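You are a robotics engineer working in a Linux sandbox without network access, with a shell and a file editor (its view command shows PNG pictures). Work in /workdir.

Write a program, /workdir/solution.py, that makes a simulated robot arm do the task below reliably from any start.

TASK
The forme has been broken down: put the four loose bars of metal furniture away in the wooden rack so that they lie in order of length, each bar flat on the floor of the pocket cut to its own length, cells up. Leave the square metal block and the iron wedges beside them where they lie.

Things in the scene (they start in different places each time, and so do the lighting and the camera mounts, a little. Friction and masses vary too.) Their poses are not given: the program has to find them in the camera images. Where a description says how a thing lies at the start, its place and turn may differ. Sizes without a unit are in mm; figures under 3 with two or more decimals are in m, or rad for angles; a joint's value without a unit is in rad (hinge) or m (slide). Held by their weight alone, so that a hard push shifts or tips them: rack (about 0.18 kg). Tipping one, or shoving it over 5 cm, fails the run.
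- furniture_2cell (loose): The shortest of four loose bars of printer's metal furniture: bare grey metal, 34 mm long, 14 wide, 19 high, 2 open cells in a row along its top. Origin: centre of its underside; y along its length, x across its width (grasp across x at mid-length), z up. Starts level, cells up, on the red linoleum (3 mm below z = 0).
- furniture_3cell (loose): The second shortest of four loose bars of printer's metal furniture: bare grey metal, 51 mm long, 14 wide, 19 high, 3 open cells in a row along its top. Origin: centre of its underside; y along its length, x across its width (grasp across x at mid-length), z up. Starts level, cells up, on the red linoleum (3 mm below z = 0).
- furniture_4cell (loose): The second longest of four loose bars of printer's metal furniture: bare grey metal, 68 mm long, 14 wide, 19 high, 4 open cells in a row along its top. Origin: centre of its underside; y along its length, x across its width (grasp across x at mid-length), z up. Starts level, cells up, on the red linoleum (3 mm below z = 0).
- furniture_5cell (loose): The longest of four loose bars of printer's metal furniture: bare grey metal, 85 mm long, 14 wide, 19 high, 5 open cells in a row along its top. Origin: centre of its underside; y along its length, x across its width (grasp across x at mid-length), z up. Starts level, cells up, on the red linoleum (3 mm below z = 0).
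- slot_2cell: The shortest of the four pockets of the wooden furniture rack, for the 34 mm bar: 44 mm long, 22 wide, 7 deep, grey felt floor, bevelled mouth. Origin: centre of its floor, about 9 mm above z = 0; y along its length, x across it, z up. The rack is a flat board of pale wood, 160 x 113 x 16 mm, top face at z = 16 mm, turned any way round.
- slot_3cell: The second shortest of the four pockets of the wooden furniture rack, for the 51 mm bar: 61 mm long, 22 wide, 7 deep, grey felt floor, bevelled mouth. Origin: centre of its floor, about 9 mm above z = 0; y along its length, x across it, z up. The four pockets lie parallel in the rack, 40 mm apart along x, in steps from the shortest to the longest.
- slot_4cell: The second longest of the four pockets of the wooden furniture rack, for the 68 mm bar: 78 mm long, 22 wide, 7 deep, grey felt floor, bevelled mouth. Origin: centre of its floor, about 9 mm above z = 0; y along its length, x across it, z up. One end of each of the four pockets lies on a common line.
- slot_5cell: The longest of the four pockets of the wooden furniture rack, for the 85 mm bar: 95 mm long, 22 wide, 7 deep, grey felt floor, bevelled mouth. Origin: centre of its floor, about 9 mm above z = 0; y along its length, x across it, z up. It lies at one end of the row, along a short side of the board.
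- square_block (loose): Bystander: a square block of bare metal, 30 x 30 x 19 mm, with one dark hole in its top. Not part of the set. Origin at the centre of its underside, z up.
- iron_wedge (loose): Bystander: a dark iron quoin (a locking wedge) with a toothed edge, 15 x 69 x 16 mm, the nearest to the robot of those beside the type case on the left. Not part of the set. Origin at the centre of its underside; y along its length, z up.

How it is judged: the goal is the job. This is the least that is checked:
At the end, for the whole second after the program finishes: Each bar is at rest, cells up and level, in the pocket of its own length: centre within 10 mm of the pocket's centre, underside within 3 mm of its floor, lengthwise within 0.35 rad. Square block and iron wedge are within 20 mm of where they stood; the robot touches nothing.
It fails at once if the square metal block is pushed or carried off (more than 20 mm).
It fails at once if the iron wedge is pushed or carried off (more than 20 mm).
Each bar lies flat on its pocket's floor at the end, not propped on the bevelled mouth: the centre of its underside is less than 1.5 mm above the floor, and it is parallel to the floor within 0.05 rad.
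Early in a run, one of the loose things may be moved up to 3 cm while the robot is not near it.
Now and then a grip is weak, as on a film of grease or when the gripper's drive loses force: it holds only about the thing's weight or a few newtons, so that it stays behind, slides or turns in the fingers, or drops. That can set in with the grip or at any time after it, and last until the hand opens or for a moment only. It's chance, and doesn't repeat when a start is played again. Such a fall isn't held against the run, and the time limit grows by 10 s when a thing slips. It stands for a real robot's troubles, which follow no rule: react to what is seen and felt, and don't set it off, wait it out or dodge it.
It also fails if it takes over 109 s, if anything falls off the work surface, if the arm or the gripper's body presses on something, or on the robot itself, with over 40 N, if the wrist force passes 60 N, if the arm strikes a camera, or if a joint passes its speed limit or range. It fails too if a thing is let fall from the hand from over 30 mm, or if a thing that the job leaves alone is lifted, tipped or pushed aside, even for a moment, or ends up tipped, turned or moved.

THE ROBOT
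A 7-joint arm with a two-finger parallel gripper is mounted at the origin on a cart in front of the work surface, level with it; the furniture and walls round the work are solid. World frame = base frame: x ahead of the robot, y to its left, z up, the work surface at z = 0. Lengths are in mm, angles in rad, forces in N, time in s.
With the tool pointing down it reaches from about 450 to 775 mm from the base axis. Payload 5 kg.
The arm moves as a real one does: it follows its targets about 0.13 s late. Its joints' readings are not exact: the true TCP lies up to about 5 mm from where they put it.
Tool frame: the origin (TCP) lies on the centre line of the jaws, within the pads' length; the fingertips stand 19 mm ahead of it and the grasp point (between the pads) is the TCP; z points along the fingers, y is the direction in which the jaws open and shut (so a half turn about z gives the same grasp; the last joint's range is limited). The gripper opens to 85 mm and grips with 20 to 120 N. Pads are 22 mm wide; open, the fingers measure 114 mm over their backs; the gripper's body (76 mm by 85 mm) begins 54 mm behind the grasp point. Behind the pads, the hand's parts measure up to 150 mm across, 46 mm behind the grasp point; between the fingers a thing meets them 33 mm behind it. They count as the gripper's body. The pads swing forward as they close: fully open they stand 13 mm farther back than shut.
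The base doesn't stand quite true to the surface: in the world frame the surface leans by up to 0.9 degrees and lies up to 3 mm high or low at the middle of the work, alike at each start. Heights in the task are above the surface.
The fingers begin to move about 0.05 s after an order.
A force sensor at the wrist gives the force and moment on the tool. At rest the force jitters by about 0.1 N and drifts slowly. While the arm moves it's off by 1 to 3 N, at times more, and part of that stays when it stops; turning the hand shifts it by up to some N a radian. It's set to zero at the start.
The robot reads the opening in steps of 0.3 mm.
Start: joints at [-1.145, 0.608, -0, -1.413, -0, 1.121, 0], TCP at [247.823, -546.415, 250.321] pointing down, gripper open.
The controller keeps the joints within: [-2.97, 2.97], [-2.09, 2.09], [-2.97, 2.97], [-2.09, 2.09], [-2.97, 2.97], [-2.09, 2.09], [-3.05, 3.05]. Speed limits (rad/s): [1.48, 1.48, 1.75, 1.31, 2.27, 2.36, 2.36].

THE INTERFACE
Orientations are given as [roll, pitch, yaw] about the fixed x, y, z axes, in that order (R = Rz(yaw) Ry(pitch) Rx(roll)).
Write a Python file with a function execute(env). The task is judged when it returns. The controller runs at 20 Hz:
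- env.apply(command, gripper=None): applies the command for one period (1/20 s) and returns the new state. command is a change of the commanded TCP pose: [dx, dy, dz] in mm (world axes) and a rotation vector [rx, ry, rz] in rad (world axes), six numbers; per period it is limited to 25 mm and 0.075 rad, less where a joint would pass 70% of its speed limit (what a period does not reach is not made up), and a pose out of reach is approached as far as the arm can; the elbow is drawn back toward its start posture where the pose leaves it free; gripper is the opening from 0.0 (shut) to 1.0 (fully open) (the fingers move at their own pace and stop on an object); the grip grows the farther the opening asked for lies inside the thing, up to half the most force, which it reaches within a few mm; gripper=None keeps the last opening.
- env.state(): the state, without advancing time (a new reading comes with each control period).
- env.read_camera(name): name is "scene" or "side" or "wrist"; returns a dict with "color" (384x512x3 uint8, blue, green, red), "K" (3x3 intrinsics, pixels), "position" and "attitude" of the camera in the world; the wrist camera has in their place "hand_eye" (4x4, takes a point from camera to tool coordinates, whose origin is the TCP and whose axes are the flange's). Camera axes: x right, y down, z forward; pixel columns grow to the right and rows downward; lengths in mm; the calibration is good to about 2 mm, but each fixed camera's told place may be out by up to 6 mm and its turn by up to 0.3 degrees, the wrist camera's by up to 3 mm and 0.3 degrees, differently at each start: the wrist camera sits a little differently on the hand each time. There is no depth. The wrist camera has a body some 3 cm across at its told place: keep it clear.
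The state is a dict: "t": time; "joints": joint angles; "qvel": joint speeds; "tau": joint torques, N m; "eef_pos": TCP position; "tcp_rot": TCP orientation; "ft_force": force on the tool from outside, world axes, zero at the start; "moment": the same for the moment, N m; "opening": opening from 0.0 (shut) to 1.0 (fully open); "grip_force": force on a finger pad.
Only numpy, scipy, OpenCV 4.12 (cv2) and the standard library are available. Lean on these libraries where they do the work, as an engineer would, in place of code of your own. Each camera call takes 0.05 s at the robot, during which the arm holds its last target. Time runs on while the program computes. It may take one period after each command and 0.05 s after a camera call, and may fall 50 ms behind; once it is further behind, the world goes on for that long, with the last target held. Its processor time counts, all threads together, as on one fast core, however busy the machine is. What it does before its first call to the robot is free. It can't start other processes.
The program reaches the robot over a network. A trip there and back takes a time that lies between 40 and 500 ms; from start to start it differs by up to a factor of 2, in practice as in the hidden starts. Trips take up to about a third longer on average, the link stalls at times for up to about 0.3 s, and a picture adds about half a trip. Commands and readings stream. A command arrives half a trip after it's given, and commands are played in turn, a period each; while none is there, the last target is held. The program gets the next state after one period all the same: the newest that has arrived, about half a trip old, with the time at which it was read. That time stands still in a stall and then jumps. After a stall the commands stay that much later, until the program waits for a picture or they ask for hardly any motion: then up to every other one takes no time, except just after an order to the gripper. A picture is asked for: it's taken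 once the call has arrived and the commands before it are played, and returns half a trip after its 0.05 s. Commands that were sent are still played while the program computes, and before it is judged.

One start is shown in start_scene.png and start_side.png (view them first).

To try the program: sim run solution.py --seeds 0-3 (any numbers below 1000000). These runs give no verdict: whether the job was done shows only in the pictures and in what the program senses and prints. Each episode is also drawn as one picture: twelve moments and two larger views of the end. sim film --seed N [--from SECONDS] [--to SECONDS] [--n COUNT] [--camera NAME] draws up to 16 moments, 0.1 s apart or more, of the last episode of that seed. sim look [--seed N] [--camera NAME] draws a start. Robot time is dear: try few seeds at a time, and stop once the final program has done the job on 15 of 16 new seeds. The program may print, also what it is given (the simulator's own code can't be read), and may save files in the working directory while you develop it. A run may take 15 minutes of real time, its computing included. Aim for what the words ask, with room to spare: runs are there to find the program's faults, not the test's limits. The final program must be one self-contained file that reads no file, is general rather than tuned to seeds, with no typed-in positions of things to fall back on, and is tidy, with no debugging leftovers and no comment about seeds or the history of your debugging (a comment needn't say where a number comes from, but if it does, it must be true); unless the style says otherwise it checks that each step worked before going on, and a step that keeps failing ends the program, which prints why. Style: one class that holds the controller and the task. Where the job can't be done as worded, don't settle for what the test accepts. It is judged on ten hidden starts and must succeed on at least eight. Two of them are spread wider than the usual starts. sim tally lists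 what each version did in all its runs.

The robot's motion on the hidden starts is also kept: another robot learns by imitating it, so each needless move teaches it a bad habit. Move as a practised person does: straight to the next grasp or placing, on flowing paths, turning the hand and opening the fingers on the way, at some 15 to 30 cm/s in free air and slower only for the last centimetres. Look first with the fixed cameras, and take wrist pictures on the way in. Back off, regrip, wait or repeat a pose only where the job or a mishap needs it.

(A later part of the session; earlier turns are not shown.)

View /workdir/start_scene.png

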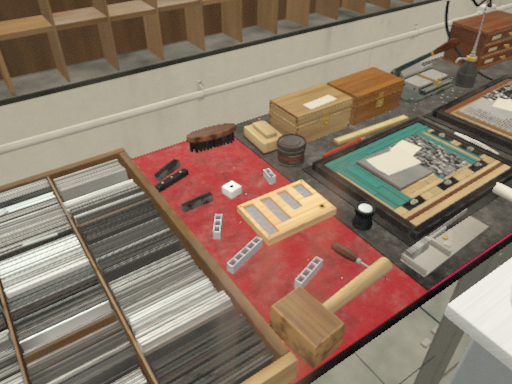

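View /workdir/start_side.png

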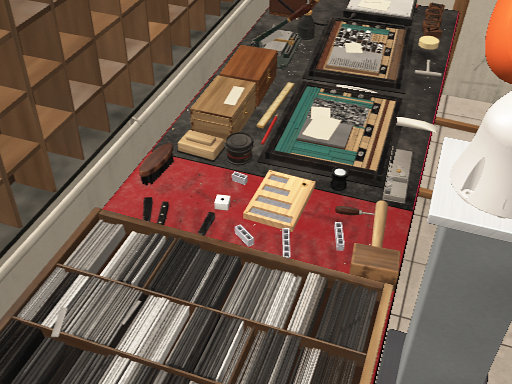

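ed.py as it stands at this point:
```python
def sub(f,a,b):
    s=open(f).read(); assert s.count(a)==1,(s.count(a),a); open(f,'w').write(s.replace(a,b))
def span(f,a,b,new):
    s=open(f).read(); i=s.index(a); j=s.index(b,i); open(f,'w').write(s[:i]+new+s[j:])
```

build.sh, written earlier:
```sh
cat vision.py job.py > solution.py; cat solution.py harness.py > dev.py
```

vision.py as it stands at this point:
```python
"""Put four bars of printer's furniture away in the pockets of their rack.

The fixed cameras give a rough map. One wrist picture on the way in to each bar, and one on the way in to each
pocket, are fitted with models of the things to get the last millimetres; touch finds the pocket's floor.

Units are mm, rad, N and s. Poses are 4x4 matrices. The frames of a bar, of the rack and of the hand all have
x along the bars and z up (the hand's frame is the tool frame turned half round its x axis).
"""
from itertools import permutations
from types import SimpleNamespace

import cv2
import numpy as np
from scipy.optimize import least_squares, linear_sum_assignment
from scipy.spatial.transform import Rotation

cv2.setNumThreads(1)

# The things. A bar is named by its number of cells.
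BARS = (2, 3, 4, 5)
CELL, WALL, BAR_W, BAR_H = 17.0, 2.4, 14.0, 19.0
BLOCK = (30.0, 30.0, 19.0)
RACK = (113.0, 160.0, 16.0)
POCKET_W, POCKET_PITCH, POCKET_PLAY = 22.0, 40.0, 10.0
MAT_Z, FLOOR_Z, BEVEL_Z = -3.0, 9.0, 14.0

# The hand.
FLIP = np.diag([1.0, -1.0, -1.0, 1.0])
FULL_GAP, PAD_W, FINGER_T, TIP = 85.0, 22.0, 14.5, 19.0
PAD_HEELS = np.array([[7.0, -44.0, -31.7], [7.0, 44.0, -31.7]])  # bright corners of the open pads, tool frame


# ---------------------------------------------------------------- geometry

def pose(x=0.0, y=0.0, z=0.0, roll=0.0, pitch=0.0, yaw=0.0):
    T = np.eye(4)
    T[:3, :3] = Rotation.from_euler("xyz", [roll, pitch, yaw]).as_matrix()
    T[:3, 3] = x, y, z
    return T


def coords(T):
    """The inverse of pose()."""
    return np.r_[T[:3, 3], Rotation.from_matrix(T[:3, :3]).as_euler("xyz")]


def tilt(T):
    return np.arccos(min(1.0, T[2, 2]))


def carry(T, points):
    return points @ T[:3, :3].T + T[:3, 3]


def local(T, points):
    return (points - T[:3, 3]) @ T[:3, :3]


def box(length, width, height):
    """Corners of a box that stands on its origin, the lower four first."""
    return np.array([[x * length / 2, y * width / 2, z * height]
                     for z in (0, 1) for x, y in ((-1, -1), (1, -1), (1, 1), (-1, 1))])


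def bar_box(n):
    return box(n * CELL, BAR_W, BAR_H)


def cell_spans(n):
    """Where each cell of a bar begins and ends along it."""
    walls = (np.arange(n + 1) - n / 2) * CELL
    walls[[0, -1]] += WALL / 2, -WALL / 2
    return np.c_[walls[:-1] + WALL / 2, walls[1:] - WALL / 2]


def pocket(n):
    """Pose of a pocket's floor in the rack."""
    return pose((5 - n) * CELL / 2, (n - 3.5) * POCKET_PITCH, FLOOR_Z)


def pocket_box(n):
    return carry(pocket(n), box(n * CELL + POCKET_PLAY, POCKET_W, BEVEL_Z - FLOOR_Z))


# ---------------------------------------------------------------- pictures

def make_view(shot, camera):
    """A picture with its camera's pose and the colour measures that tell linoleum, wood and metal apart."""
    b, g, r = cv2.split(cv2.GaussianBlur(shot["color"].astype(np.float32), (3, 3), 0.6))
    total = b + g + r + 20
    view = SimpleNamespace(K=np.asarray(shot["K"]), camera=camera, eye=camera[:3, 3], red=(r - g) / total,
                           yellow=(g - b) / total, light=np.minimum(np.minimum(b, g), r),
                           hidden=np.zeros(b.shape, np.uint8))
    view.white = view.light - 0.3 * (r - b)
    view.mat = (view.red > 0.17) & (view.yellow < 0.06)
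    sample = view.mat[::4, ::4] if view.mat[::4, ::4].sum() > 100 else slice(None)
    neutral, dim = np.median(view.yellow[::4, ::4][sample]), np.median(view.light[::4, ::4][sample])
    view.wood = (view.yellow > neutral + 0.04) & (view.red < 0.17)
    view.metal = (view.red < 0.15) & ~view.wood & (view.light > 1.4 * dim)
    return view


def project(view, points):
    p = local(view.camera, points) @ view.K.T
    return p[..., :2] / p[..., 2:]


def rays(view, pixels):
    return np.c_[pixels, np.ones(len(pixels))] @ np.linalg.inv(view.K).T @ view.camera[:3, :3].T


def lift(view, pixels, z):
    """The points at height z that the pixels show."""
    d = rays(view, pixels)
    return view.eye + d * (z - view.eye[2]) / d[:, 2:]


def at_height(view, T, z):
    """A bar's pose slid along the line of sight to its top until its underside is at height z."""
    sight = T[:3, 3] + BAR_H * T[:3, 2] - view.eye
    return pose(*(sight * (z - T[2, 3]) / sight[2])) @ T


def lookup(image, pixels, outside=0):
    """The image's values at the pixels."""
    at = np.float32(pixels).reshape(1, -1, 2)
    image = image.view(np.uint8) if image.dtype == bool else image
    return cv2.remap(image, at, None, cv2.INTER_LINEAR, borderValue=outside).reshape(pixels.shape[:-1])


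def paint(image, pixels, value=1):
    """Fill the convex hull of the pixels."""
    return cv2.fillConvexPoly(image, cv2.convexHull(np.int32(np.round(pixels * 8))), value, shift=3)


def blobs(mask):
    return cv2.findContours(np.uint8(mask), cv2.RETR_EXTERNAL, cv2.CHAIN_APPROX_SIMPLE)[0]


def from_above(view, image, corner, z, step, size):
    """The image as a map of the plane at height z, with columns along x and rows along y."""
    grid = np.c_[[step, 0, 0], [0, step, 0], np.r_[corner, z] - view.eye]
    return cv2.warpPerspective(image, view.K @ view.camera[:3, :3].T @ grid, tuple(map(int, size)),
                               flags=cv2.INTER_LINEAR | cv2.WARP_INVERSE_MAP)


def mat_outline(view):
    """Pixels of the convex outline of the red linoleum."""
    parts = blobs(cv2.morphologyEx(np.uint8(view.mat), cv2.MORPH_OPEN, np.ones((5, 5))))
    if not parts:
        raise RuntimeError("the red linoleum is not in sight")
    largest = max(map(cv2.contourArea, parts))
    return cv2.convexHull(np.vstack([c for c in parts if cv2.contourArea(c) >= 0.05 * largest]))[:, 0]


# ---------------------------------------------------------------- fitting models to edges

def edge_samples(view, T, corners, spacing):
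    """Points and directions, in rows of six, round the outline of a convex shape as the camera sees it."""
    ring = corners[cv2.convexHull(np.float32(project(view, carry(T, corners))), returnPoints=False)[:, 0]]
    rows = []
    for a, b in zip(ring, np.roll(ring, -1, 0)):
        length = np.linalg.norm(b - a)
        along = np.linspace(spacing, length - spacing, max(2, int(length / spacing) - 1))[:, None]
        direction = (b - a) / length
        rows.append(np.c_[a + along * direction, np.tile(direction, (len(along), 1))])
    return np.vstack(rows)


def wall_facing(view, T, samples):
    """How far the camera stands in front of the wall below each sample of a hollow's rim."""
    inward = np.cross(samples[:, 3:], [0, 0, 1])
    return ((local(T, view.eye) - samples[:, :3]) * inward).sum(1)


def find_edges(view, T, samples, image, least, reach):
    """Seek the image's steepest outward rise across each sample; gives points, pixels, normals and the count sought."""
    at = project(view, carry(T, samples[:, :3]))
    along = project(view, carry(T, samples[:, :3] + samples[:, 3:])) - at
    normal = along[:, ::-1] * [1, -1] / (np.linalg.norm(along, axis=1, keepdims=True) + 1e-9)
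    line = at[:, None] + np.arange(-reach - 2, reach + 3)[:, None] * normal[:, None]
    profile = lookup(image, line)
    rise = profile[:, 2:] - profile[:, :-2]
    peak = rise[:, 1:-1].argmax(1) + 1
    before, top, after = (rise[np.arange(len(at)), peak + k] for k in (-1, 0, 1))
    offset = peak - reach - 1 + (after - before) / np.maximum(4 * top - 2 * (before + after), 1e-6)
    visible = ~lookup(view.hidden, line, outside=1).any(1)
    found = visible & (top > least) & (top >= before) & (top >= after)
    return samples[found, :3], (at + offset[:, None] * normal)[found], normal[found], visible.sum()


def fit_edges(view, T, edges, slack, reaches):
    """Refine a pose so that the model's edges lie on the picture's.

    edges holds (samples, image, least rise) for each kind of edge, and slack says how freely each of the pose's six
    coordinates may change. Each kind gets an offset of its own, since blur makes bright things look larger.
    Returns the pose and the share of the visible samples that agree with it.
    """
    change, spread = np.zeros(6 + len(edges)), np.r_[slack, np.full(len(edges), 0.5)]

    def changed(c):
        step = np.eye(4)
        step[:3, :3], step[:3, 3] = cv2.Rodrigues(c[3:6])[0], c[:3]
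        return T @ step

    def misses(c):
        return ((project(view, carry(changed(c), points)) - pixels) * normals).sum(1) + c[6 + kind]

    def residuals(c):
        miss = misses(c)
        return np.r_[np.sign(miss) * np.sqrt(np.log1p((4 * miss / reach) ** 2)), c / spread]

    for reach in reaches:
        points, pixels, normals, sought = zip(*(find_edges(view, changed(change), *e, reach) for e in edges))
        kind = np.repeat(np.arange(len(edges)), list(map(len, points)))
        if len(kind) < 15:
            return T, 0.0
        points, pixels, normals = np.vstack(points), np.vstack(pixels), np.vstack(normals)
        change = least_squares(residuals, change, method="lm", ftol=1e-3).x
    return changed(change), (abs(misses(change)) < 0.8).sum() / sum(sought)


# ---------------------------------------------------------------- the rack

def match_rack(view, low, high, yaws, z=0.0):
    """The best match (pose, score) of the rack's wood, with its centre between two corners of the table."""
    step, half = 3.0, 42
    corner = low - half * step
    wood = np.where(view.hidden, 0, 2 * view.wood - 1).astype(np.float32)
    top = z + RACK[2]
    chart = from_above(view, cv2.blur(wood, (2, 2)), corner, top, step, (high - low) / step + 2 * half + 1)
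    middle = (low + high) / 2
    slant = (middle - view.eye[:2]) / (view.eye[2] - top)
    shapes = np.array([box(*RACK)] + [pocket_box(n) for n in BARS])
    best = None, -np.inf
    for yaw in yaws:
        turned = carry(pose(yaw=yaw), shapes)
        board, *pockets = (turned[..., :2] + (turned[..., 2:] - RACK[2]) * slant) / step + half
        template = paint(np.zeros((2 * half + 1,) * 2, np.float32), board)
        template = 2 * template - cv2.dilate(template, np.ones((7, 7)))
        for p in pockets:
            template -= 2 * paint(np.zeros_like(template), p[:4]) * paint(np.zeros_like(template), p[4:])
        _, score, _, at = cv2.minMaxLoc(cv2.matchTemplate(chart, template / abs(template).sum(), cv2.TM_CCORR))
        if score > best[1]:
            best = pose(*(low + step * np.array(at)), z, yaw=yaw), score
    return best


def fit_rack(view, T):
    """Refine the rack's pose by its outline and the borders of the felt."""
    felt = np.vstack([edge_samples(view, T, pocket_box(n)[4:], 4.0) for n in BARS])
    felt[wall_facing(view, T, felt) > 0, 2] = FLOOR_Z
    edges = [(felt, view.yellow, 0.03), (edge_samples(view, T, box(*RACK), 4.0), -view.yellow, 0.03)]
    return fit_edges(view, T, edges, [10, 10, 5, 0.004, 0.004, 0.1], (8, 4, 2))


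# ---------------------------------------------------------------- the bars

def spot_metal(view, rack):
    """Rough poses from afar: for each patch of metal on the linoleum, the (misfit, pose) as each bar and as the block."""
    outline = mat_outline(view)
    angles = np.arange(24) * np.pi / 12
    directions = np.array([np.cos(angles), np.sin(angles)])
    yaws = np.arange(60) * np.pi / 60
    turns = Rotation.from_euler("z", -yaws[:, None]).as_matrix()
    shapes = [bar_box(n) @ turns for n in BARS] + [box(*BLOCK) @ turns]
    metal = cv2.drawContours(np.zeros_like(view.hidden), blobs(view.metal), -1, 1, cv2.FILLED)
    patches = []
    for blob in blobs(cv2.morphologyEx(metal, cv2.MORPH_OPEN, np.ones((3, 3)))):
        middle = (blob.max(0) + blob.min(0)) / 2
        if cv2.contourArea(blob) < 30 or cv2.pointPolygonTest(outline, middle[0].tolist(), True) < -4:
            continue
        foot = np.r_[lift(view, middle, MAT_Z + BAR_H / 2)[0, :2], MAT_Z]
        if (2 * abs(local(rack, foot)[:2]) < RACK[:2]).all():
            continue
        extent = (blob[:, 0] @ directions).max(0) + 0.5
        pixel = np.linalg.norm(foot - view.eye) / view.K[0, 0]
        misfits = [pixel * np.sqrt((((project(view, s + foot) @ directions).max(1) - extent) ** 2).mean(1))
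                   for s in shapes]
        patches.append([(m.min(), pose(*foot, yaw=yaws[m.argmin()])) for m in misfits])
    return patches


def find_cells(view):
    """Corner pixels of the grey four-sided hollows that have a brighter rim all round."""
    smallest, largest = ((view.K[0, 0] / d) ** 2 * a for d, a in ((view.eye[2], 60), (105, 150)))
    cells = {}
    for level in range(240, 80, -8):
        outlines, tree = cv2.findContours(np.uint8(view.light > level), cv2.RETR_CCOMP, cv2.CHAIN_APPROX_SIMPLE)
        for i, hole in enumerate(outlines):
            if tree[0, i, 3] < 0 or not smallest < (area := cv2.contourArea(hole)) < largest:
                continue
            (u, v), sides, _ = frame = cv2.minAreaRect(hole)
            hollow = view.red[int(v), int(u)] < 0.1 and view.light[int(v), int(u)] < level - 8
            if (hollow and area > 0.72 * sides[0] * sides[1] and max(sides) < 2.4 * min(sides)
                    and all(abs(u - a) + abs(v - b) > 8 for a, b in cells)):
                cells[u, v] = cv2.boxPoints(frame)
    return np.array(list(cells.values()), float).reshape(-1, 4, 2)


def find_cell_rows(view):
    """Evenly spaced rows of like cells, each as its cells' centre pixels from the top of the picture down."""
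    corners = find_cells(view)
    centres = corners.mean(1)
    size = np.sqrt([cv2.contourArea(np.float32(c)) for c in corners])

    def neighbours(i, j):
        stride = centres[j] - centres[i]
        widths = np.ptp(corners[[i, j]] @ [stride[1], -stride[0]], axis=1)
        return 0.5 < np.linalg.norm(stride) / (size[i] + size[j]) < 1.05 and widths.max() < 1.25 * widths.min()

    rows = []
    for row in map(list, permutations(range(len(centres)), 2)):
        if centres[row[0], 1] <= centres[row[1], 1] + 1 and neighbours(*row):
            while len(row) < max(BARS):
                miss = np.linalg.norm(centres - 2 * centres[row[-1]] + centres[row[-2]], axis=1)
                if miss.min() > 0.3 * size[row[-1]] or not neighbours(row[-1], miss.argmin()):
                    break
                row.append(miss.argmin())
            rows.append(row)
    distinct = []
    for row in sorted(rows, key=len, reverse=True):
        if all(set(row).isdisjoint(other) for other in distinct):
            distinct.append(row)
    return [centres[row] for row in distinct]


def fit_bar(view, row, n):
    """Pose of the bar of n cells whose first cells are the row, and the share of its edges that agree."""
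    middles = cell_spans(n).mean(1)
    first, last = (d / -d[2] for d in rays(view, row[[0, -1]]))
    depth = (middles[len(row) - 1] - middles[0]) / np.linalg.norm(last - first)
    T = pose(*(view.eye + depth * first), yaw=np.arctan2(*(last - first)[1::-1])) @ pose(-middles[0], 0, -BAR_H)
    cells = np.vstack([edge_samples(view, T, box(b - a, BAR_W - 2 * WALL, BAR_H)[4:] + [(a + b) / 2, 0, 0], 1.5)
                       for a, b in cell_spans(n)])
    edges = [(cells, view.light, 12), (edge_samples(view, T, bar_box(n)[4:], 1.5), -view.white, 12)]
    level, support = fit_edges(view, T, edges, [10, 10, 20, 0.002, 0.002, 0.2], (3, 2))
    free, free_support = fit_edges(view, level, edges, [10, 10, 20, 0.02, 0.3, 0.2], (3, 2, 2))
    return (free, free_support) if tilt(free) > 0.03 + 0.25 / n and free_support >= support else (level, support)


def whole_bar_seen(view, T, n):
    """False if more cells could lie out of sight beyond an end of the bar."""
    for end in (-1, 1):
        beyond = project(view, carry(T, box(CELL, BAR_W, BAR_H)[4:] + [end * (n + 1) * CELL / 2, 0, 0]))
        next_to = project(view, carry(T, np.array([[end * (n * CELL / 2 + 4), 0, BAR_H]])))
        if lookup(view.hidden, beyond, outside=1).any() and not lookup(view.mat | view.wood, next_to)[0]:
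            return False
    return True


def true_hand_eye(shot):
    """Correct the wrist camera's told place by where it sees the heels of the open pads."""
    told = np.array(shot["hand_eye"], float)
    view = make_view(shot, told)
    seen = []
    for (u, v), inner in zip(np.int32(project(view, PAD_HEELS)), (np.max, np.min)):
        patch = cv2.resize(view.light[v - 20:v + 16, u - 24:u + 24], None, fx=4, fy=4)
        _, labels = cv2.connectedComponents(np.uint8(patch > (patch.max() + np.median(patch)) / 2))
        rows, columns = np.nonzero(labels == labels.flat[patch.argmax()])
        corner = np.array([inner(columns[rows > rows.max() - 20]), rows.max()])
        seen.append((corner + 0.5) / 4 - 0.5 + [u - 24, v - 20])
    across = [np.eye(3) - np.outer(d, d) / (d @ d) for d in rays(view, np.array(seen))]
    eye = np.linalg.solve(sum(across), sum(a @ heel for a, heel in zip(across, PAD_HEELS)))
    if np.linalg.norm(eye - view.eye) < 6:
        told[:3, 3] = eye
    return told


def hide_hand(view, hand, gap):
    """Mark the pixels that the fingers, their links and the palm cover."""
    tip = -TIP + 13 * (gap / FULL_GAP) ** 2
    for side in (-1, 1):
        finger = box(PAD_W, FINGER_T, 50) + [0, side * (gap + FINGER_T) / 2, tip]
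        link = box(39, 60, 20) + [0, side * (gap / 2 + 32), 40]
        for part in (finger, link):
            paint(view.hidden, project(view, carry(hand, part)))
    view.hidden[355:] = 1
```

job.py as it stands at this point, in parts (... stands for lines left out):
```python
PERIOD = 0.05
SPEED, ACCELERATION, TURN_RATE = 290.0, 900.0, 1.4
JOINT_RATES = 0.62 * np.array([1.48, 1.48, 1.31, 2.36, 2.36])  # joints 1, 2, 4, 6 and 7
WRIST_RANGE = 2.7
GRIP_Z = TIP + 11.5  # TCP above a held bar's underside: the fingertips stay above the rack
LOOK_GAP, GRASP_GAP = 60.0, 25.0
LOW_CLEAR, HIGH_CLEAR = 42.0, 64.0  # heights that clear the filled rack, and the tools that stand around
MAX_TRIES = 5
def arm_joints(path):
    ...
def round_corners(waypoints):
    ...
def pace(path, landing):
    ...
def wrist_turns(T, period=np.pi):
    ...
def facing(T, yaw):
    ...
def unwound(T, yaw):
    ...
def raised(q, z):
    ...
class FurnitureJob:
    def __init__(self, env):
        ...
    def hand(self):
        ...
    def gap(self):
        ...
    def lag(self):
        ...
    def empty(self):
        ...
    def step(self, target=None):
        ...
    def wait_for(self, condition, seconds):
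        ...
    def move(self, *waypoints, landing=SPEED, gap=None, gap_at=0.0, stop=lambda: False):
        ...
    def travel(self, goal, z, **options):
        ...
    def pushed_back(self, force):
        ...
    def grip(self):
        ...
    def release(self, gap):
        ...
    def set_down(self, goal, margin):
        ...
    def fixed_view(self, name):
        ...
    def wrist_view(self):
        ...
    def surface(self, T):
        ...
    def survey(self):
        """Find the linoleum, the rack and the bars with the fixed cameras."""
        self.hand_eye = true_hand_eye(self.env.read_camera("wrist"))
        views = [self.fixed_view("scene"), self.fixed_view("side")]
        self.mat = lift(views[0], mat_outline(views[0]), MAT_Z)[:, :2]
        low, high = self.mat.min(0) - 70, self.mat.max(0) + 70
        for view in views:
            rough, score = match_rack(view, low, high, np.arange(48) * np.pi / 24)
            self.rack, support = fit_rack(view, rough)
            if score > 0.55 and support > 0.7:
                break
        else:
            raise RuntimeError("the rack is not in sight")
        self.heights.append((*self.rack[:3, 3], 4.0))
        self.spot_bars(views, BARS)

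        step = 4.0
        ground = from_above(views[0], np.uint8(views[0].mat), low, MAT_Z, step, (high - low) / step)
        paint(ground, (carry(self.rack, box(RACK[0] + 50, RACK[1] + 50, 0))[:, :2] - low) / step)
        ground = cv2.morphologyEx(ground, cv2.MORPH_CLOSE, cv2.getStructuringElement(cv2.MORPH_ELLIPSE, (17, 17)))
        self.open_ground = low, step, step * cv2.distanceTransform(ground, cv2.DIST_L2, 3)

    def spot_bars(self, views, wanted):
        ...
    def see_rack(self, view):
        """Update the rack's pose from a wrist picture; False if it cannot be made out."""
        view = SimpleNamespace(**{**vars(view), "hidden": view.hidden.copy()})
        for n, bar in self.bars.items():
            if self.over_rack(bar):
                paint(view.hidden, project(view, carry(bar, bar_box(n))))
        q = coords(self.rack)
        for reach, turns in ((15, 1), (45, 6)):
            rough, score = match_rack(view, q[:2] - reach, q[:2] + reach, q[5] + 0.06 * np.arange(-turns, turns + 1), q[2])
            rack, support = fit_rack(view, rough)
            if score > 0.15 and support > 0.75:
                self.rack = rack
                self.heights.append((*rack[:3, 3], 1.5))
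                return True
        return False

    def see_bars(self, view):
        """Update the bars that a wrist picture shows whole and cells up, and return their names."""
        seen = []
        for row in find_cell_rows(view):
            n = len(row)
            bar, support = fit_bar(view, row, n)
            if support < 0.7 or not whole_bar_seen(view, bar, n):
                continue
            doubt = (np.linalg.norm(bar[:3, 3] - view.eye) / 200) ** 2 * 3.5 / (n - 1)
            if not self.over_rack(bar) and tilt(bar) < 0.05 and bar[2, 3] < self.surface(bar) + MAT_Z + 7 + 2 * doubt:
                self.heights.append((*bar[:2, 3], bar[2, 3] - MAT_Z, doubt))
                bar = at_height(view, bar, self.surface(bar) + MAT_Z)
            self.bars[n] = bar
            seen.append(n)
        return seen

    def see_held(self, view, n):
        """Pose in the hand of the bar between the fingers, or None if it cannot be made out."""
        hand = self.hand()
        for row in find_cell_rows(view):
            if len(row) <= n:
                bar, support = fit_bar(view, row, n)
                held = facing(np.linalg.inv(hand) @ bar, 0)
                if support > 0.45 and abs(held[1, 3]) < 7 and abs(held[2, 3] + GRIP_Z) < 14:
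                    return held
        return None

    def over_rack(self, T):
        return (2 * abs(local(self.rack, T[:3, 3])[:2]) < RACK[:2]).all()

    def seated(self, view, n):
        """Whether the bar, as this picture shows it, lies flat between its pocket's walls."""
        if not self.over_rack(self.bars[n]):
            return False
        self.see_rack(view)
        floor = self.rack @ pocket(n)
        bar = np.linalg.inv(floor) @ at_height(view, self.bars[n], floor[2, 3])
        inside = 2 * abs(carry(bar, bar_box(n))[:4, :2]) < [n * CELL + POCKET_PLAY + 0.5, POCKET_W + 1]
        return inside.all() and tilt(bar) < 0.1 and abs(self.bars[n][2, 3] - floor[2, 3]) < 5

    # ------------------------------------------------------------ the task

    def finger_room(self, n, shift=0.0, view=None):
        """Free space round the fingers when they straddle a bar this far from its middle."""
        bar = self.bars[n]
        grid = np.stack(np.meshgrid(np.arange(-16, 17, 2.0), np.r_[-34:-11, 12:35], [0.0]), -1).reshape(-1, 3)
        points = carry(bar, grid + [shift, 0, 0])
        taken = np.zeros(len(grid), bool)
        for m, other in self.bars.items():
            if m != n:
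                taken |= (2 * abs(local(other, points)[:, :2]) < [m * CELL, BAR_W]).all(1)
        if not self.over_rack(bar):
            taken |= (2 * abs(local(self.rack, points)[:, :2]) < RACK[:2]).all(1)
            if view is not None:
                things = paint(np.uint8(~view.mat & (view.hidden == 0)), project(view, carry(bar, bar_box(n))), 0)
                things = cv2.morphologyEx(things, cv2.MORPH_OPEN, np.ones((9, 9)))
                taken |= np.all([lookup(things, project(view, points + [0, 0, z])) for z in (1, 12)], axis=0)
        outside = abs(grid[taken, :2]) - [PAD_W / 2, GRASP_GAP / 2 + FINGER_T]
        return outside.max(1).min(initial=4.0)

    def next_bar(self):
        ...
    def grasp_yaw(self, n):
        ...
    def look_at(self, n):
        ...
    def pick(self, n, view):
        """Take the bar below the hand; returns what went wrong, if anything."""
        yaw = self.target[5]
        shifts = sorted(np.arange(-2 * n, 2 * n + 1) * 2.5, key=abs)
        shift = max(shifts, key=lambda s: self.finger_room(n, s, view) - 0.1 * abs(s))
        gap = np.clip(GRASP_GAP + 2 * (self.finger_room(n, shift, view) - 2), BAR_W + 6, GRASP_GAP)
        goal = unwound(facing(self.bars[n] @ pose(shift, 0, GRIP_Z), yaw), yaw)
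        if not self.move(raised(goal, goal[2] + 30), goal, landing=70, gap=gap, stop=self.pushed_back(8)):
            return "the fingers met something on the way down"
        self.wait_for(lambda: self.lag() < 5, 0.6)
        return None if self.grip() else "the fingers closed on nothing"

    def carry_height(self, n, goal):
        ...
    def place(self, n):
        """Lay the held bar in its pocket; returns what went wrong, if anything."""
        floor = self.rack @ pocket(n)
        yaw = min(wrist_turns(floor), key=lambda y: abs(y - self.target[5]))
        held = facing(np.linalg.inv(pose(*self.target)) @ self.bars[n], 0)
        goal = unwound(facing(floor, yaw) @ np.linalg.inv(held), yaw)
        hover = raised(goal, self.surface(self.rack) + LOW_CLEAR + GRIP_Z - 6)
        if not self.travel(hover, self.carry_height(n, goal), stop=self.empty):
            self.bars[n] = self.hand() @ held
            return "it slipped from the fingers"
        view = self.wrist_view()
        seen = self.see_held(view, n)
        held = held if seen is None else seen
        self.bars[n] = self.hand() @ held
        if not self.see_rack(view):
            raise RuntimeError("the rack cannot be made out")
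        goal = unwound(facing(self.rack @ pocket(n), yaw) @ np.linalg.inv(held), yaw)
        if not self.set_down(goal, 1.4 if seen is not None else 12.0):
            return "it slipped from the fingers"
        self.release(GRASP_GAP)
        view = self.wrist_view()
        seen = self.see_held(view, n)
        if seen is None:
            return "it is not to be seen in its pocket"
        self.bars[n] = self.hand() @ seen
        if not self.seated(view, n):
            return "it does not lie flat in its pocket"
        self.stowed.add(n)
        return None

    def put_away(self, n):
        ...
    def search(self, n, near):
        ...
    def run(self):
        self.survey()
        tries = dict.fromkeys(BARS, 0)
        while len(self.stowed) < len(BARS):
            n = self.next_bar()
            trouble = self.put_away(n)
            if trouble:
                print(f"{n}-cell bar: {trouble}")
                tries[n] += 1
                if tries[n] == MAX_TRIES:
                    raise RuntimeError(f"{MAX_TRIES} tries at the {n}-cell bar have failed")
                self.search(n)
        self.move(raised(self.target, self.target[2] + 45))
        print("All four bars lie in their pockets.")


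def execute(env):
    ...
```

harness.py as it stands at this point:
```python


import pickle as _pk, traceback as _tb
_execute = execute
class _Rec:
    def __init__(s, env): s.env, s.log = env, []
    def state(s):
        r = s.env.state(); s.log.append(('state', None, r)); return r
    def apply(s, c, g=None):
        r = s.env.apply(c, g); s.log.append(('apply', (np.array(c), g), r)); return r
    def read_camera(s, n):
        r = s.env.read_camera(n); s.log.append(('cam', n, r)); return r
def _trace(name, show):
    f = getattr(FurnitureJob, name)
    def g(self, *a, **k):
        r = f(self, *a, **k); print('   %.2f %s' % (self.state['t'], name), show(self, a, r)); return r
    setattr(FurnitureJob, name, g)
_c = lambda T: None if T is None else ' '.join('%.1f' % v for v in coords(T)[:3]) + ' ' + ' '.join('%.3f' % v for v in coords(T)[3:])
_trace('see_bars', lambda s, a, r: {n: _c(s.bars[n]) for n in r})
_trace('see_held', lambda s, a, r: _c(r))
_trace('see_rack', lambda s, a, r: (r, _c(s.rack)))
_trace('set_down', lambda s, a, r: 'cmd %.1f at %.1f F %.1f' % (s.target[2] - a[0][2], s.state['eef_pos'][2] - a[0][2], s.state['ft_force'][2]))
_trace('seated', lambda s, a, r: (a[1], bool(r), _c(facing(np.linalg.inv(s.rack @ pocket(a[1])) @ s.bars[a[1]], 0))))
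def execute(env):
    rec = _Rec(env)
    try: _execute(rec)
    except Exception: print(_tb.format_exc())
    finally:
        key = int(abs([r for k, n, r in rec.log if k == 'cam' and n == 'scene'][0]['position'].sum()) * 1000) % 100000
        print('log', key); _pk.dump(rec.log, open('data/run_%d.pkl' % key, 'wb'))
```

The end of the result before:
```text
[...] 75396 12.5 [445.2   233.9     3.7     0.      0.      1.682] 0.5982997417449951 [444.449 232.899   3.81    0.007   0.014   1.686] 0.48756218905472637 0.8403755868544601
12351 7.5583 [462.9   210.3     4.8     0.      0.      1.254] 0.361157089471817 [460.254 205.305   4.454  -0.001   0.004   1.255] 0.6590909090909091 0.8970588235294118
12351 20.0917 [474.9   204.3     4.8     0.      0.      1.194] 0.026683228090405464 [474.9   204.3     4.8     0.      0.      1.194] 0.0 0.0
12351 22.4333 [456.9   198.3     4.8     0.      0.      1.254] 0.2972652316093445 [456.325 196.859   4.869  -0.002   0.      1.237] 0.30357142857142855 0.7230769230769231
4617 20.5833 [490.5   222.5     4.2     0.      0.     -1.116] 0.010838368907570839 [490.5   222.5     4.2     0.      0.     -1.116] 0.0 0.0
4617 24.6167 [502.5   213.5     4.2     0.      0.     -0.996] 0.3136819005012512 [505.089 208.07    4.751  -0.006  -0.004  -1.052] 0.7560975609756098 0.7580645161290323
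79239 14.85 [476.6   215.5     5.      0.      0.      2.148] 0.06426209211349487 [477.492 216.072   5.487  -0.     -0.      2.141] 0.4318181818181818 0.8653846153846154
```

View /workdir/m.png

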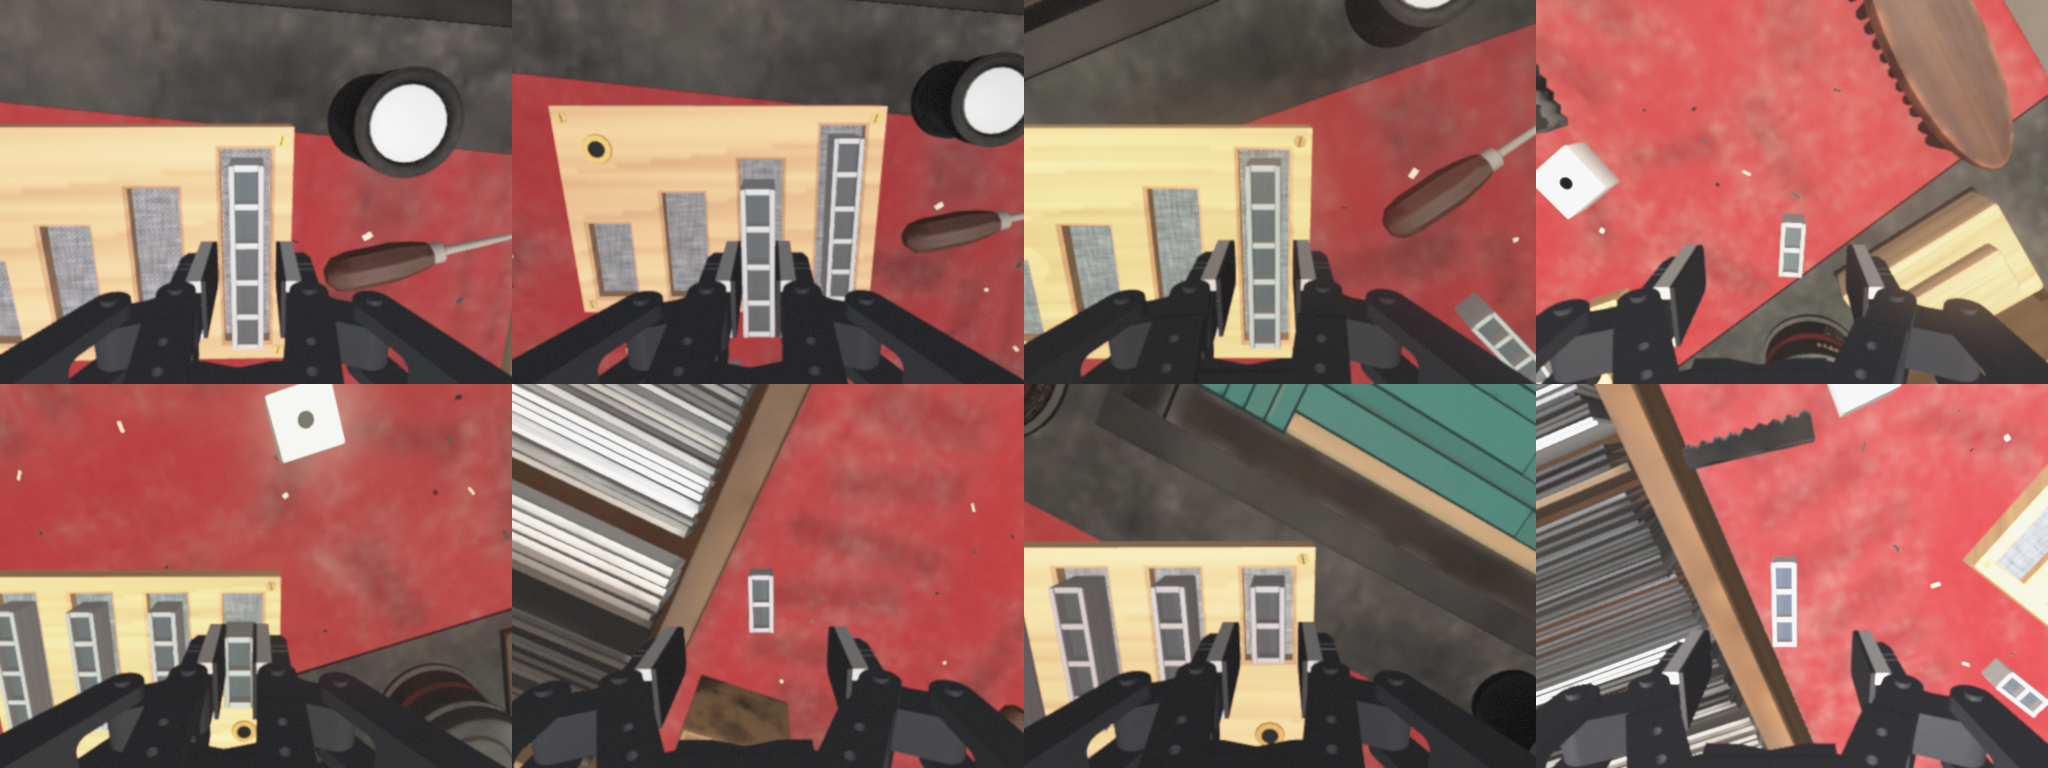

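```bash
cd /workdir; python3 - <<'E'
from ed import *
f='vision.py'
sub(f,"    slant = (middle - view.eye[:2]) / (view.eye[2] - top)\n","")
sub(f,"        board, *pockets =","        slant = (turned[..., :2] + middle - view.eye[:2]) / (view.eye[2] - top)\n        board, *pockets =")
sub(f,"[10, 10, 5, 0.004, 0.004, 0.1], (8, 4, 2))","[10, 10, 3, 0.003, 0.003, 0.1], (reach, 4, 2))")
sub(f,"def fit_rack(view, T):","def fit_rack(view, T, reach):")
sub(f,'borders of the felt."""','borders of the felt, sought within a reach in pixels."""')
sub(f,"def carry(T",'''def levelled(T):
    return pose(*T[:3, 3], yaw=coords(T)[5])


def carry(T''')
sub(f,"def true_hand_eye",'''def obstacles(view, own):
    """Mask of the things that stand on the linoleum, other than the one with these corners."""
    dark = np.uint8(~(view.mat | view.wood | view.metal) & (view.hidden == 0))
    _, labels, stats, _ = cv2.connectedComponentsWithStats(cv2.morphologyEx(dark, cv2.MORPH_OPEN, np.ones((5, 5))))
    stone = (labels > 0) & (stats[:, 2:4].max(1) > 160)[labels]  # dark, and longer than any wedge
    things = paint(np.uint8(~(view.mat | stone) & (view.hidden == 0)), project(view, own), 0)
    return cv2.morphologyEx(things, cv2.MORPH_OPEN, np.ones((9, 9)))


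def true_hand_eye''')
f='job.py'
sub(f,"self.rack, support = fit_rack(view, rough)","self.rack, support = fit_rack(view, rough, 6)")
span(f,"        q = coords(self.rack)\n","    def see_bars",'''        q = coords(self.rack)
        fits = [fit_rack(view, levelled(self.rack), 6)]
        for reach, turns in ((21, 1), (48, 6)):
            if fits[-1][1] < 0.85:
                yaws = q[5] + 0.06 * np.arange(-turns, turns + 1)
                fits.append(fit_rack(view, match_rack(view, q[:2] - reach, q[:2] + reach, yaws, q[2])[0], 12))
        rack, support = max(fits, key=lambda fit: fit[1])
        if support > 0.7:
            self.rack = rack
            self.heights.append((*rack[:3, 3], 1.5))
        return support > 0.7

''')
span(f,"    def see_held","    def over_rack",'''    def see_held(self, view, n, expected):
        """Pose in the hand of the bar between the fingers, or None if it cannot be made out."""
        hand = self.hand()
        cells = np.c_[cell_spans(n).mean(1), np.zeros(n), np.full(n, BAR_H)]
        rows = [row for row in find_cell_rows(view) if len(row) <= n] + [project(view, carry(hand @ expected, cells))]
        for bar, support in sorted((fit_bar(view, row, n) for row in rows), key=lambda fit: -fit[1]):
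            offset = local(hand, bar[:3, 3]) - expected[:3, 3]
            if support > 0.6 and abs(offset[1]) < 7 and abs(offset[2]) < 14:
                return facing(np.linalg.inv(hand) @ bar, 0)
        return None

''')
sub(f,"def finger_room(self, n, shift=0.0, view=None):","def finger_room(self, n, shift=0.0, view=None, things=None):")
span(f,"                things = paint(","                taken |= np.all","")
span(f,"        shifts = sorted","        goal = unwound(facing(self.bars[n] @",'''        things = obstacles(view, carry(self.bars[n], bar_box(n)))
        room = {s: self.finger_room(n, s, view, things) for s in np.arange(-2 * n, 2 * n + 1) * 2.5}
        shift = max(room, key=lambda s: room[s] - 0.1 * abs(s))
        gap = np.clip(GRASP_GAP + 2 * (room[shift] - 2), BAR_W + 5, GRASP_GAP)
''')
sub(f,"min(initial=4.0)","min(initial=2.5)")
sub(f,'''        floor = self.rack @ pocket(n)
        yaw =''','''        floor = levelled(self.rack @ pocket(n))
        yaw =''')
span(f,"        seen = self.see_held(view, n)\n        held =","        if not self.set_down",'''        seen = self.see_held(view, n, held)
        self.bars[n] = self.hand() @ held
        if seen is not None:
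            # Of two heights for the bar, the lower cannot drive it into the floor.
            bar = self.hand() @ seen
            self.bars[n] = at_height(view, bar, min(bar[2, 3], self.bars[n][2, 3]))
            held = np.linalg.inv(self.hand()) @ self.bars[n]
        if not self.see_rack(view):
            raise RuntimeError("the rack cannot be made out")
        goal = unwound(facing(levelled(self.rack @ pocket(n)), yaw) @ np.linalg.inv(held), yaw)
''')
sub(f,"seen = self.see_held(view, n)\n","seen = self.see_held(view, n, held)\n")
sub(f,"                self.search(n)\n","")
f='harness.py'
sub(f,"r = f(self, *a, **k); print(","r = f(self, *a, **k)\n        if name != 'seated' or self.over_rack(self.bars[a[1]]): print(")
sub(f,"def execute(env):",'''_fr = fit_rack
def fit_rack(*a):
    r = _fr(*a); _sup.append(round(float(r[1]), 2)); return r
_sup = []
def execute(env):''')
sub(f,"print('log', key);","print('log', key, 'rack support', _sup);")
E
sh build.sh; sim run dev.py --seeds 0-1; sim run dev.py --seeds 4-7
```

```text
seed 0: ran (27.34 s, 0.41 s of it while the program computed)
  peaks (forces smoothed over 0.04 s; joint_speed as a share of its limit): {'wrist_N': 11.45, 'joint_speed': 0.62}
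  printed:
       4.15 see_bars {5: '664.3 223.6 -0.7 -0.000 0.001 1.004'}
       6.99 see_held 1.5 0.2 -30.0 0.000 -0.001 0.002
       6.99 see_rack (np.True_, '445.2 227.9 3.7 0.006 0.005 1.681')
       7.80 set_down cmd 0.0 at 1.8 F -1.4
       8.14 see_held 0.4 0.1 -33.2 0.000 -0.002 0.006
       8.14 see_rack (np.True_, '445.6 228.2 4.1 0.002 0.003 1.680')
       8.14 seated (5, True, '0.5 0.5 -2.6 -0.002 -0.002 0.005')
       10.00 see_bars {4: '612.9 291.7 -0.1 -0.000 0.000 1.441'}
       12.61 see_held 0.5 0.3 -30.7 0.000 0.000 0.001
       12.61 see_rack (np.True_, '445.1 227.7 3.3 0.005 0.010 1.681')
       13.37 set_down cmd 0.0 at 1.8 F -1.1
       13.72 see_held -0.7 0.2 -33.3 0.000 -0.000 0.005
       13.72 see_rack (np.True_, '445.5 227.8 4.2 0.005 0.012 1.680')
       13.72 seated (4, True, '1.1 0.5 -3.3 -0.005 -0.011 0.006')
       15.38 see_bars {3: '339.4 375.9 1.5 -0.000 0.000 2.796'}
       18.14 see_held 0.9 0.2 -29.8 0.000 0.000 0.002
       18.14 see_rack (np.True_, '445.7 227.5 3.7 0.005 0.013 1.679')
       18.85 set_down cmd 0.0 at 1.8 F -1.3
       19.19 see_held -0.7 0.3 -33.7 0.000 0.000 0.012
       19.19 see_rack (np.True_, '445.5 227.4 4.2 0.006 0.017 1.680')
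       19.19 seated (3, True, '1.2 -0.2 -3.3 -0.006 -0.016 0.010')
       21.31 see_bars {2: '441.8 342.2 1.0 -0.000 0.000 -2.744'}
       24.06 see_held -0.1 0.3 -31.0 -0.000 0.000 0.007
       24.06 see_rack (np.True_, '445.9 226.6 3.7 0.001 0.001 1.684')
       24.83 set_down cmd 0.0 at 5.9 F -1.5
       25.47 see_held 2.4 0.2 -28.4 -0.000 0.000 0.004
       25.47 see_rack (np.True_, '445.5 226.6 3.8 0.001 0.000 1.681')
       25.47 seated (2, True, '2.5 -0.4 2.5 -0.001 -0.000 0.000')
    All four bars lie in their pockets.
    log 75396 rack support [0.95, 0.0, 0.98, 0.98, 0.93, 0.92, 0.95, 0.98, 0.91, 0.94]
seed 1: ran (25.61 s, 0.4 s of it while the program computed)
  peaks (forces smoothed over 0.04 s; joint_speed as a share of its limit): {'wrist_N': 14.97, 'joint_speed': 0.61}
  printed:
       4.38 see_bars {5: '364.4 330.7 1.2 -0.000 0.001 1.562', 3: '303.7 311.9 1.4 0.000 0.000 2.033'}
       6.53 see_held 0.8 0.3 -30.5 0.000 0.000 -0.002
       6.53 see_rack (np.True_, '460.6 204.8 3.6 0.000 0.004 1.253')
       7.27 set_down cmd 0.0 at 1.9 F -1.4
       7.61 see_held -0.1 0.2 -32.9 0.000 -0.001 0.001
       7.61 see_rack (np.True_, '460.4 205.3 4.3 -0.000 0.003 1.253')
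       7.61 seated (5, True, '0.4 -0.3 -2.8 0.000 -0.002 0.002')
       10.06 see_bars {4: '537.8 395.5 1.1 -0.000 0.000 -2.645'}
       12.59 see_held -0.5 0.1 -30.8 -0.000 0.000 -0.002
       12.59 see_rack (np.True_, '459.7 203.8 4.7 0.002 0.010 1.256')
       13.29 set_down cmd 0.0 at 1.8 F -0.6
       13.62 see_held 0.4 0.1 -29.8 -0.000 0.000 -0.001
       13.62 see_rack (np.True_, '460.0 204.3 4.8 0.000 0.009 1.253')
       13.62 seated (4, True, '0.3 0.1 0.9 -0.000 -0.009 0.004')
       15.07 see_bars {3: '303.5 310.6 1.7 -0.000 0.000 -1.101'}
       17.72 see_held -0.6 0.2 -30.2 0.000 0.000 0.001
       17.72 see_rack (np.True_, '460.3 203.8 4.2 0.001 0.010 1.252')
       18.48 set_down cmd 0.0 at 1.7 F -0.6
       18.82 see_held 1.3 0.0 -28.5 0.000 0.000 0.012
       18.82 see_rack (np.True_, '459.9 204.2 4.4 -0.001 0.007 1.254')
       18.82 seated (3, True, '2.0 -0.6 2.1 0.000 -0.007 0.009')
       20.38 see_bars {2: '660.2 190.5 0.9 -0.000 0.000 -2.314'}
       22.76 see_held -8.6 0.3 -31.6 -0.000 -0.000 0.001
       22.76 see_rack (np.True_, '459.8 204.2 4.2 0.001 0.002 1.254')
       23.41 set_down cmd 0.0 at 1.8 F -0.6
       23.75 see_held -6.6 0.1 -29.6 -0.000 0.000 0.007
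       23.75 see_rack (np.True_, '460.0 204.1 3.6 0.001 0.002 1.252')
       23.75 seated (2, True, '2.2 -0.0 2.7 -0.001 -0.002 0.007')
    All four bars lie in their pockets.
    log 12351 rack support [0.95, 0.92, 0.94, 0.87, 0.88, 0.88, 0.92, 0.9, 0.95]
seed 0 drawn, picture: /workdir/pics/film_12_0.png
seed 1 drawn, picture: /workdir/pics/film_12_1.png
2 run
seed 4: ran (27.05 s, 0.25 s of it while the program computed)
  peaks (forces smoothed over 0.04 s; joint_speed as a share of its limit): {'wrist_N': 13.7, 'joint_speed': 0.57}
  printed:
       4.75 see_bars {5: '344.3 320.1 2.6 -0.000 0.000 -2.141'}
       7.42 see_held 0.4 0.1 -30.8 -0.000 0.000 0.003
       7.42 see_rack (np.True_, '505.1 256.3 2.0 0.009 0.001 2.088')
       8.12 set_down cmd 0.0 at 2.0 F -1.2
       8.47 see_held 0.2 0.2 -31.2 -0.000 0.000 0.001
       8.47 see_rack (np.True_, '504.8 256.6 2.6 0.006 -0.001 2.085')
       8.47 seated (5, True, '-0.7 -0.2 -0.8 -0.006 0.000 0.001')
       10.13 see_bars {4: '459.3 383.7 1.0 0.000 0.000 -0.043'}
       12.68 see_held 0.1 0.3 -31.5 -0.000 -0.000 -0.001
       12.68 see_rack (np.True_, '504.4 256.3 2.0 0.008 0.001 2.082')
       13.44 set_down cmd 0.0 at 1.9 F -0.6
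       13.80 see_held 0.6 0.1 -31.7 -0.000 -0.000 0.002
       13.80 see_rack (np.True_, '504.4 256.7 2.4 0.009 0.002 2.085')
       13.80 seated (4, True, '0.2 -0.1 -0.6 -0.009 -0.001 -0.001')
       15.86 see_bars {3: '690.0 205.3 -1.7 0.000 0.000 -2.748'}
       19.10 see_held 0.6 0.1 -28.9 0.000 0.000 0.003
       19.10 see_rack (np.True_, '504.0 257.2 1.9 0.005 -0.002 2.083')
       19.80 set_down cmd 0.0 at 1.9 F -1.0
       20.15 see_held 0.8 0.2 -31.0 0.000 0.000 0.005
       20.15 see_rack (np.True_, '504.2 257.1 2.0 0.007 -0.003 2.085')
       20.15 seated (3, True, '-1.0 0.2 -0.2 -0.007 0.003 -0.000')
       21.61 see_bars {2: '530.1 424.6 0.5 -0.000 0.000 2.854'}
       24.12 see_held -9.6 0.1 -30.9 0.000 0.000 0.013
       24.12 see_rack (np.True_, '504.6 257.0 1.9 0.003 -0.001 2.084')
       24.82 set_down cmd 0.0 at 2.0 F -0.8
       25.17 see_held -8.9 -0.4 -30.4 0.000 0.000 0.030
       25.17 see_rack (np.True_, '504.6 256.9 2.3 0.002 0.000 2.085')
       25.17 seated (2, True, '-0.6 0.5 0.1 -0.002 -0.001 0.017')
    All four bars lie in their pockets.
    log 33316 rack support [0.97, 1.0, 0.96, 1.0, 1.0, 1.0, 1.0, 1.0, 1.0]
seed 5: ran (25.98 s, 0.4 s of it while the program computed)
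  peaks (forces smoothed over 0.04 s; joint_speed as a share of its limit): {'wrist_N': 11.88, 'joint_speed': 0.62}
  printed:
       4.64 see_bars {5: '395.9 388.9 2.2 -0.000 0.000 -2.083', 2: '343.6 416.9 2.0 0.000 0.000 -3.125'}
       7.39 see_held -0.0 0.1 -30.9 0.000 0.000 -0.004
       7.39 see_rack (np.True_, '479.9 205.4 4.2 0.009 -0.002 -2.917')
       8.09 set_down cmd 0.0 at 1.7 F -0.4
       8.43 see_held 0.3 1.2 -29.5 0.000 0.001 -0.003
       8.43 see_rack (np.True_, '479.6 205.9 4.8 0.006 -0.002 -2.916')
       8.43 seated (5, True, '-0.4 -0.6 1.0 -0.006 0.001 -0.001')
       9.93 see_bars {4: '642.3 214.7 1.1 0.000 -0.000 2.629'}
       12.42 see_held -0.7 0.1 -31.1 0.000 0.000 -0.004
       12.42 see_rack (np.True_, '479.2 205.7 4.3 0.016 -0.003 -2.913')
       13.12 set_down cmd 0.0 at 1.9 F -1.8
       13.46 see_held -0.4 0.3 -30.4 -0.000 0.001 -0.005
       13.46 see_rack (np.True_, '479.6 205.8 4.9 0.019 -0.006 -2.915')
       13.46 seated (4, True, '0.1 -0.1 0.1 -0.019 0.006 0.001')
       15.07 see_bars {3: '544.8 375.3 1.3 0.000 0.000 2.834'}
       17.85 see_held 0.1 0.1 -31.2 0.000 0.000 -0.007
       17.85 see_rack (np.True_, '479.5 205.6 5.0 0.014 -0.006 -2.914')
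       18.54 set_down cmd 0.0 at 1.9 F -1.2
       18.88 see_held 0.7 0.3 -30.9 0.000 0.001 -0.005
       18.88 see_rack (np.True_, '479.4 205.8 4.9 0.016 -0.008 -2.915')
       18.88 seated (3, True, '-0.5 0.0 0.5 -0.016 0.007 0.004')
       20.53 see_bars {2: '342.6 417.3 2.0 -0.000 -0.000 -3.128'}
       23.07 see_held 0.5 -0.1 -31.1 0.000 -0.000 -0.002
       23.07 see_rack (np.True_, '479.4 206.2 4.2 0.005 -0.002 -2.915')
       23.77 set_down cmd 0.0 at 1.7 F -0.6
       24.12 see_held 1.3 0.4 -30.9 0.000 0.000 -0.003
       24.12 see_rack (np.True_, '479.3 206.3 5.0 0.005 -0.001 -2.914')
       24.12 seated (2, True, '-0.9 -0.3 -0.5 -0.005 0.001 -0.001')
    All four bars lie in their pockets.
    log 10716 rack support [0.92, 0.95, 0.97, 0.94, 0.9, 0.95, 0.98, 0.92, 1.0]
seed 6: ran (26.17 s, 0.2 s of it while the program computed)
  peaks (forces smoothed over 0.04 s; joint_speed as a share of its limit): {'wrist_N': 15.2, 'joint_speed': 0.58}
  printed:
       4.53 see_bars {5: '657.6 258.0 0.2 -0.000 -0.000 2.048'}
       7.57 see_held 0.2 0.1 -30.7 -0.000 -0.001 -0.000
       7.57 see_rack (np.True_, '520.2 275.1 2.4 0.001 -0.003 -2.349')
       8.27 set_down cmd 0.0 at 1.7 F -1.2
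       8.60 see_held 0.6 0.1 -31.2 -0.000 -0.001 0.002
       8.60 see_rack (np.True_, '520.5 275.7 2.7 -0.003 -0.005 -2.356')
       8.60 seated (5, True, '-0.2 0.1 -0.5 0.003 0.004 0.009')
       10.22 see_bars {4: '370.9 394.6 1.4 -0.000 -0.000 -3.064'}
       12.98 see_held 1.1 0.2 -30.1 -0.000 0.000 -0.000
       12.98 see_rack (np.True_, '520.4 276.1 2.6 -0.000 -0.006 -2.355')
       13.73 set_down cmd 0.0 at 1.7 F -1.1
       14.07 see_held 1.0 -0.1 -31.2 0.000 0.001 0.002
       14.07 see_rack (np.True_, '520.2 276.0 2.4 -0.002 -0.008 -2.355')
       14.07 seated (4, True, '-0.4 0.4 -0.2 0.002 0.008 0.002')
       15.65 see_bars {3: '321.9 302.4 1.5 -0.000 0.000 -2.811'}
       18.27 see_held 1.4 0.3 -29.6 -0.000 0.000 -0.001
       18.27 see_rack (np.True_, '520.1 276.3 2.2 -0.004 -0.008 -2.355')
       19.02 set_down cmd 0.0 at 1.7 F -0.8
       19.35 see_held 1.5 -0.1 -30.8 -0.000 0.001 0.001
       19.35 see_rack (np.True_, '520.0 276.2 2.1 -0.006 -0.010 -2.355')
       19.35 seated (3, True, '-0.8 0.5 0.1 0.006 0.009 0.003')
       21.04 see_bars {2: '494.6 401.8 0.8 0.000 0.000 -2.975'}
       23.32 see_held 0.2 0.2 -31.1 -0.000 0.000 0.005
       23.32 see_rack (np.True_, '519.8 276.2 1.6 -0.003 -0.003 -2.353')
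       24.02 set_down cmd 0.0 at 1.7 F -0.4
       24.36 see_held 1.0 -0.2 -29.5 -0.000 0.000 0.001
       24.36 see_rack (np.True_, '520.0 276.4 2.2 -0.004 -0.005 -2.355')
       24.36 seated (2, True, '-0.4 0.5 0.9 0.004 0.005 -0.001')
    All four bars lie in their pockets.
    log 47629 rack support [0.97, 0.98, 1.0, 0.99, 1.0, 1.0, 1.0, 1.0, 1.0]
seed 7: ran (26.85 s, 0.33 s of it while the program computed)
  peaks (forces smoothed over 0.04 s; joint_speed as a share of its limit): {'wrist_N': 22.29, 'joint_speed': 0.61}
  printed:
       4.48 see_bars {5: '606.6 366.9 0.5 -0.000 0.000 1.968', 2: '658.4 287.9 0.4 -0.000 0.000 0.423'}
       7.24 see_held -21.6 0.1 -31.2 0.000 -0.000 0.005
       7.24 see_rack (np.True_, '504.7 234.8 3.1 0.006 -0.001 2.992')
       7.99 set_down cmd 0.0 at 2.0 F -0.6
       8.35 see_held -20.7 0.2 -28.5 0.000 -0.001 0.007
       8.35 see_rack (np.True_, '505.2 235.3 3.9 0.002 0.000 2.989')
       8.35 seated (5, True, '-0.6 0.3 2.2 -0.002 0.000 0.005')
       9.81 see_bars {4: '386.6 294.3 1.9 0.000 -0.000 -3.122', 3: '358.8 392.2 2.1 -0.000 -0.000 -1.742'}
       12.66 see_held 1.1 0.1 -30.0 0.000 0.000 0.001
       12.66 see_rack (np.True_, '505.3 235.0 4.3 0.019 -0.004 2.993')
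       13.36 set_down cmd 0.0 at 2.1 F -1.2
       13.72 see_held 1.3 0.3 -30.6 0.000 0.001 0.005
       13.72 see_rack (np.True_, '505.3 235.1 4.2 0.020 -0.005 2.993')
       13.72 seated (4, True, '-0.6 -0.1 0.3 -0.020 0.005 0.004')
       15.76 see_bars {3: '359.6 392.2 2.2 -0.000 0.000 -1.735'}
       18.68 see_held 0.1 0.1 -30.6 0.000 0.000 0.001
       18.68 see_rack (np.True_, '505.2 234.9 3.4 0.015 -0.005 2.990')
       19.38 set_down cmd 0.0 at 2.0 F -0.8
       19.73 see_held 0.5 0.5 -30.2 0.000 0.001 -0.001
       19.73 see_rack (np.True_, '505.1 235.1 4.0 0.015 -0.005 2.994')
       19.73 seated (3, True, '-0.7 -0.3 0.1 -0.015 0.004 -0.006')
       21.36 see_bars {2: '658.9 286.6 -0.0 0.000 0.000 -2.717'}
       23.90 see_held 0.1 0.0 -30.1 0.000 0.000 -0.010
       23.90 see_rack (np.True_, '504.7 235.5 4.2 0.009 -0.004 2.991')
       24.61 set_down cmd 0.0 at 2.0 F -0.8
       24.97 see_held 0.3 0.5 -31.7 0.000 0.000 0.008
       24.97 see_rack (np.True_, '505.6 235.6 4.9 0.010 -0.002 2.994')
       24.97 seated (2, True, '0.1 -0.3 -1.4 -0.010 0.002 0.015')
    All four bars lie in their pockets.
    log 67194 rack support [0.96, 0.49, 0.88, 0.94, 0.98, 0.97, 0.95, 0.94, 0.95, 0.97]
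seed 4 drawn, picture: /workdir/pics/film_16_4.png
seed 5 drawn, picture: /workdir/pics/film_16_5.png
seed 6 drawn, picture: /workdir/pics/film_16_6.png
seed 7 drawn, picture: /workdir/pics/film_16_7.png
4 run
```

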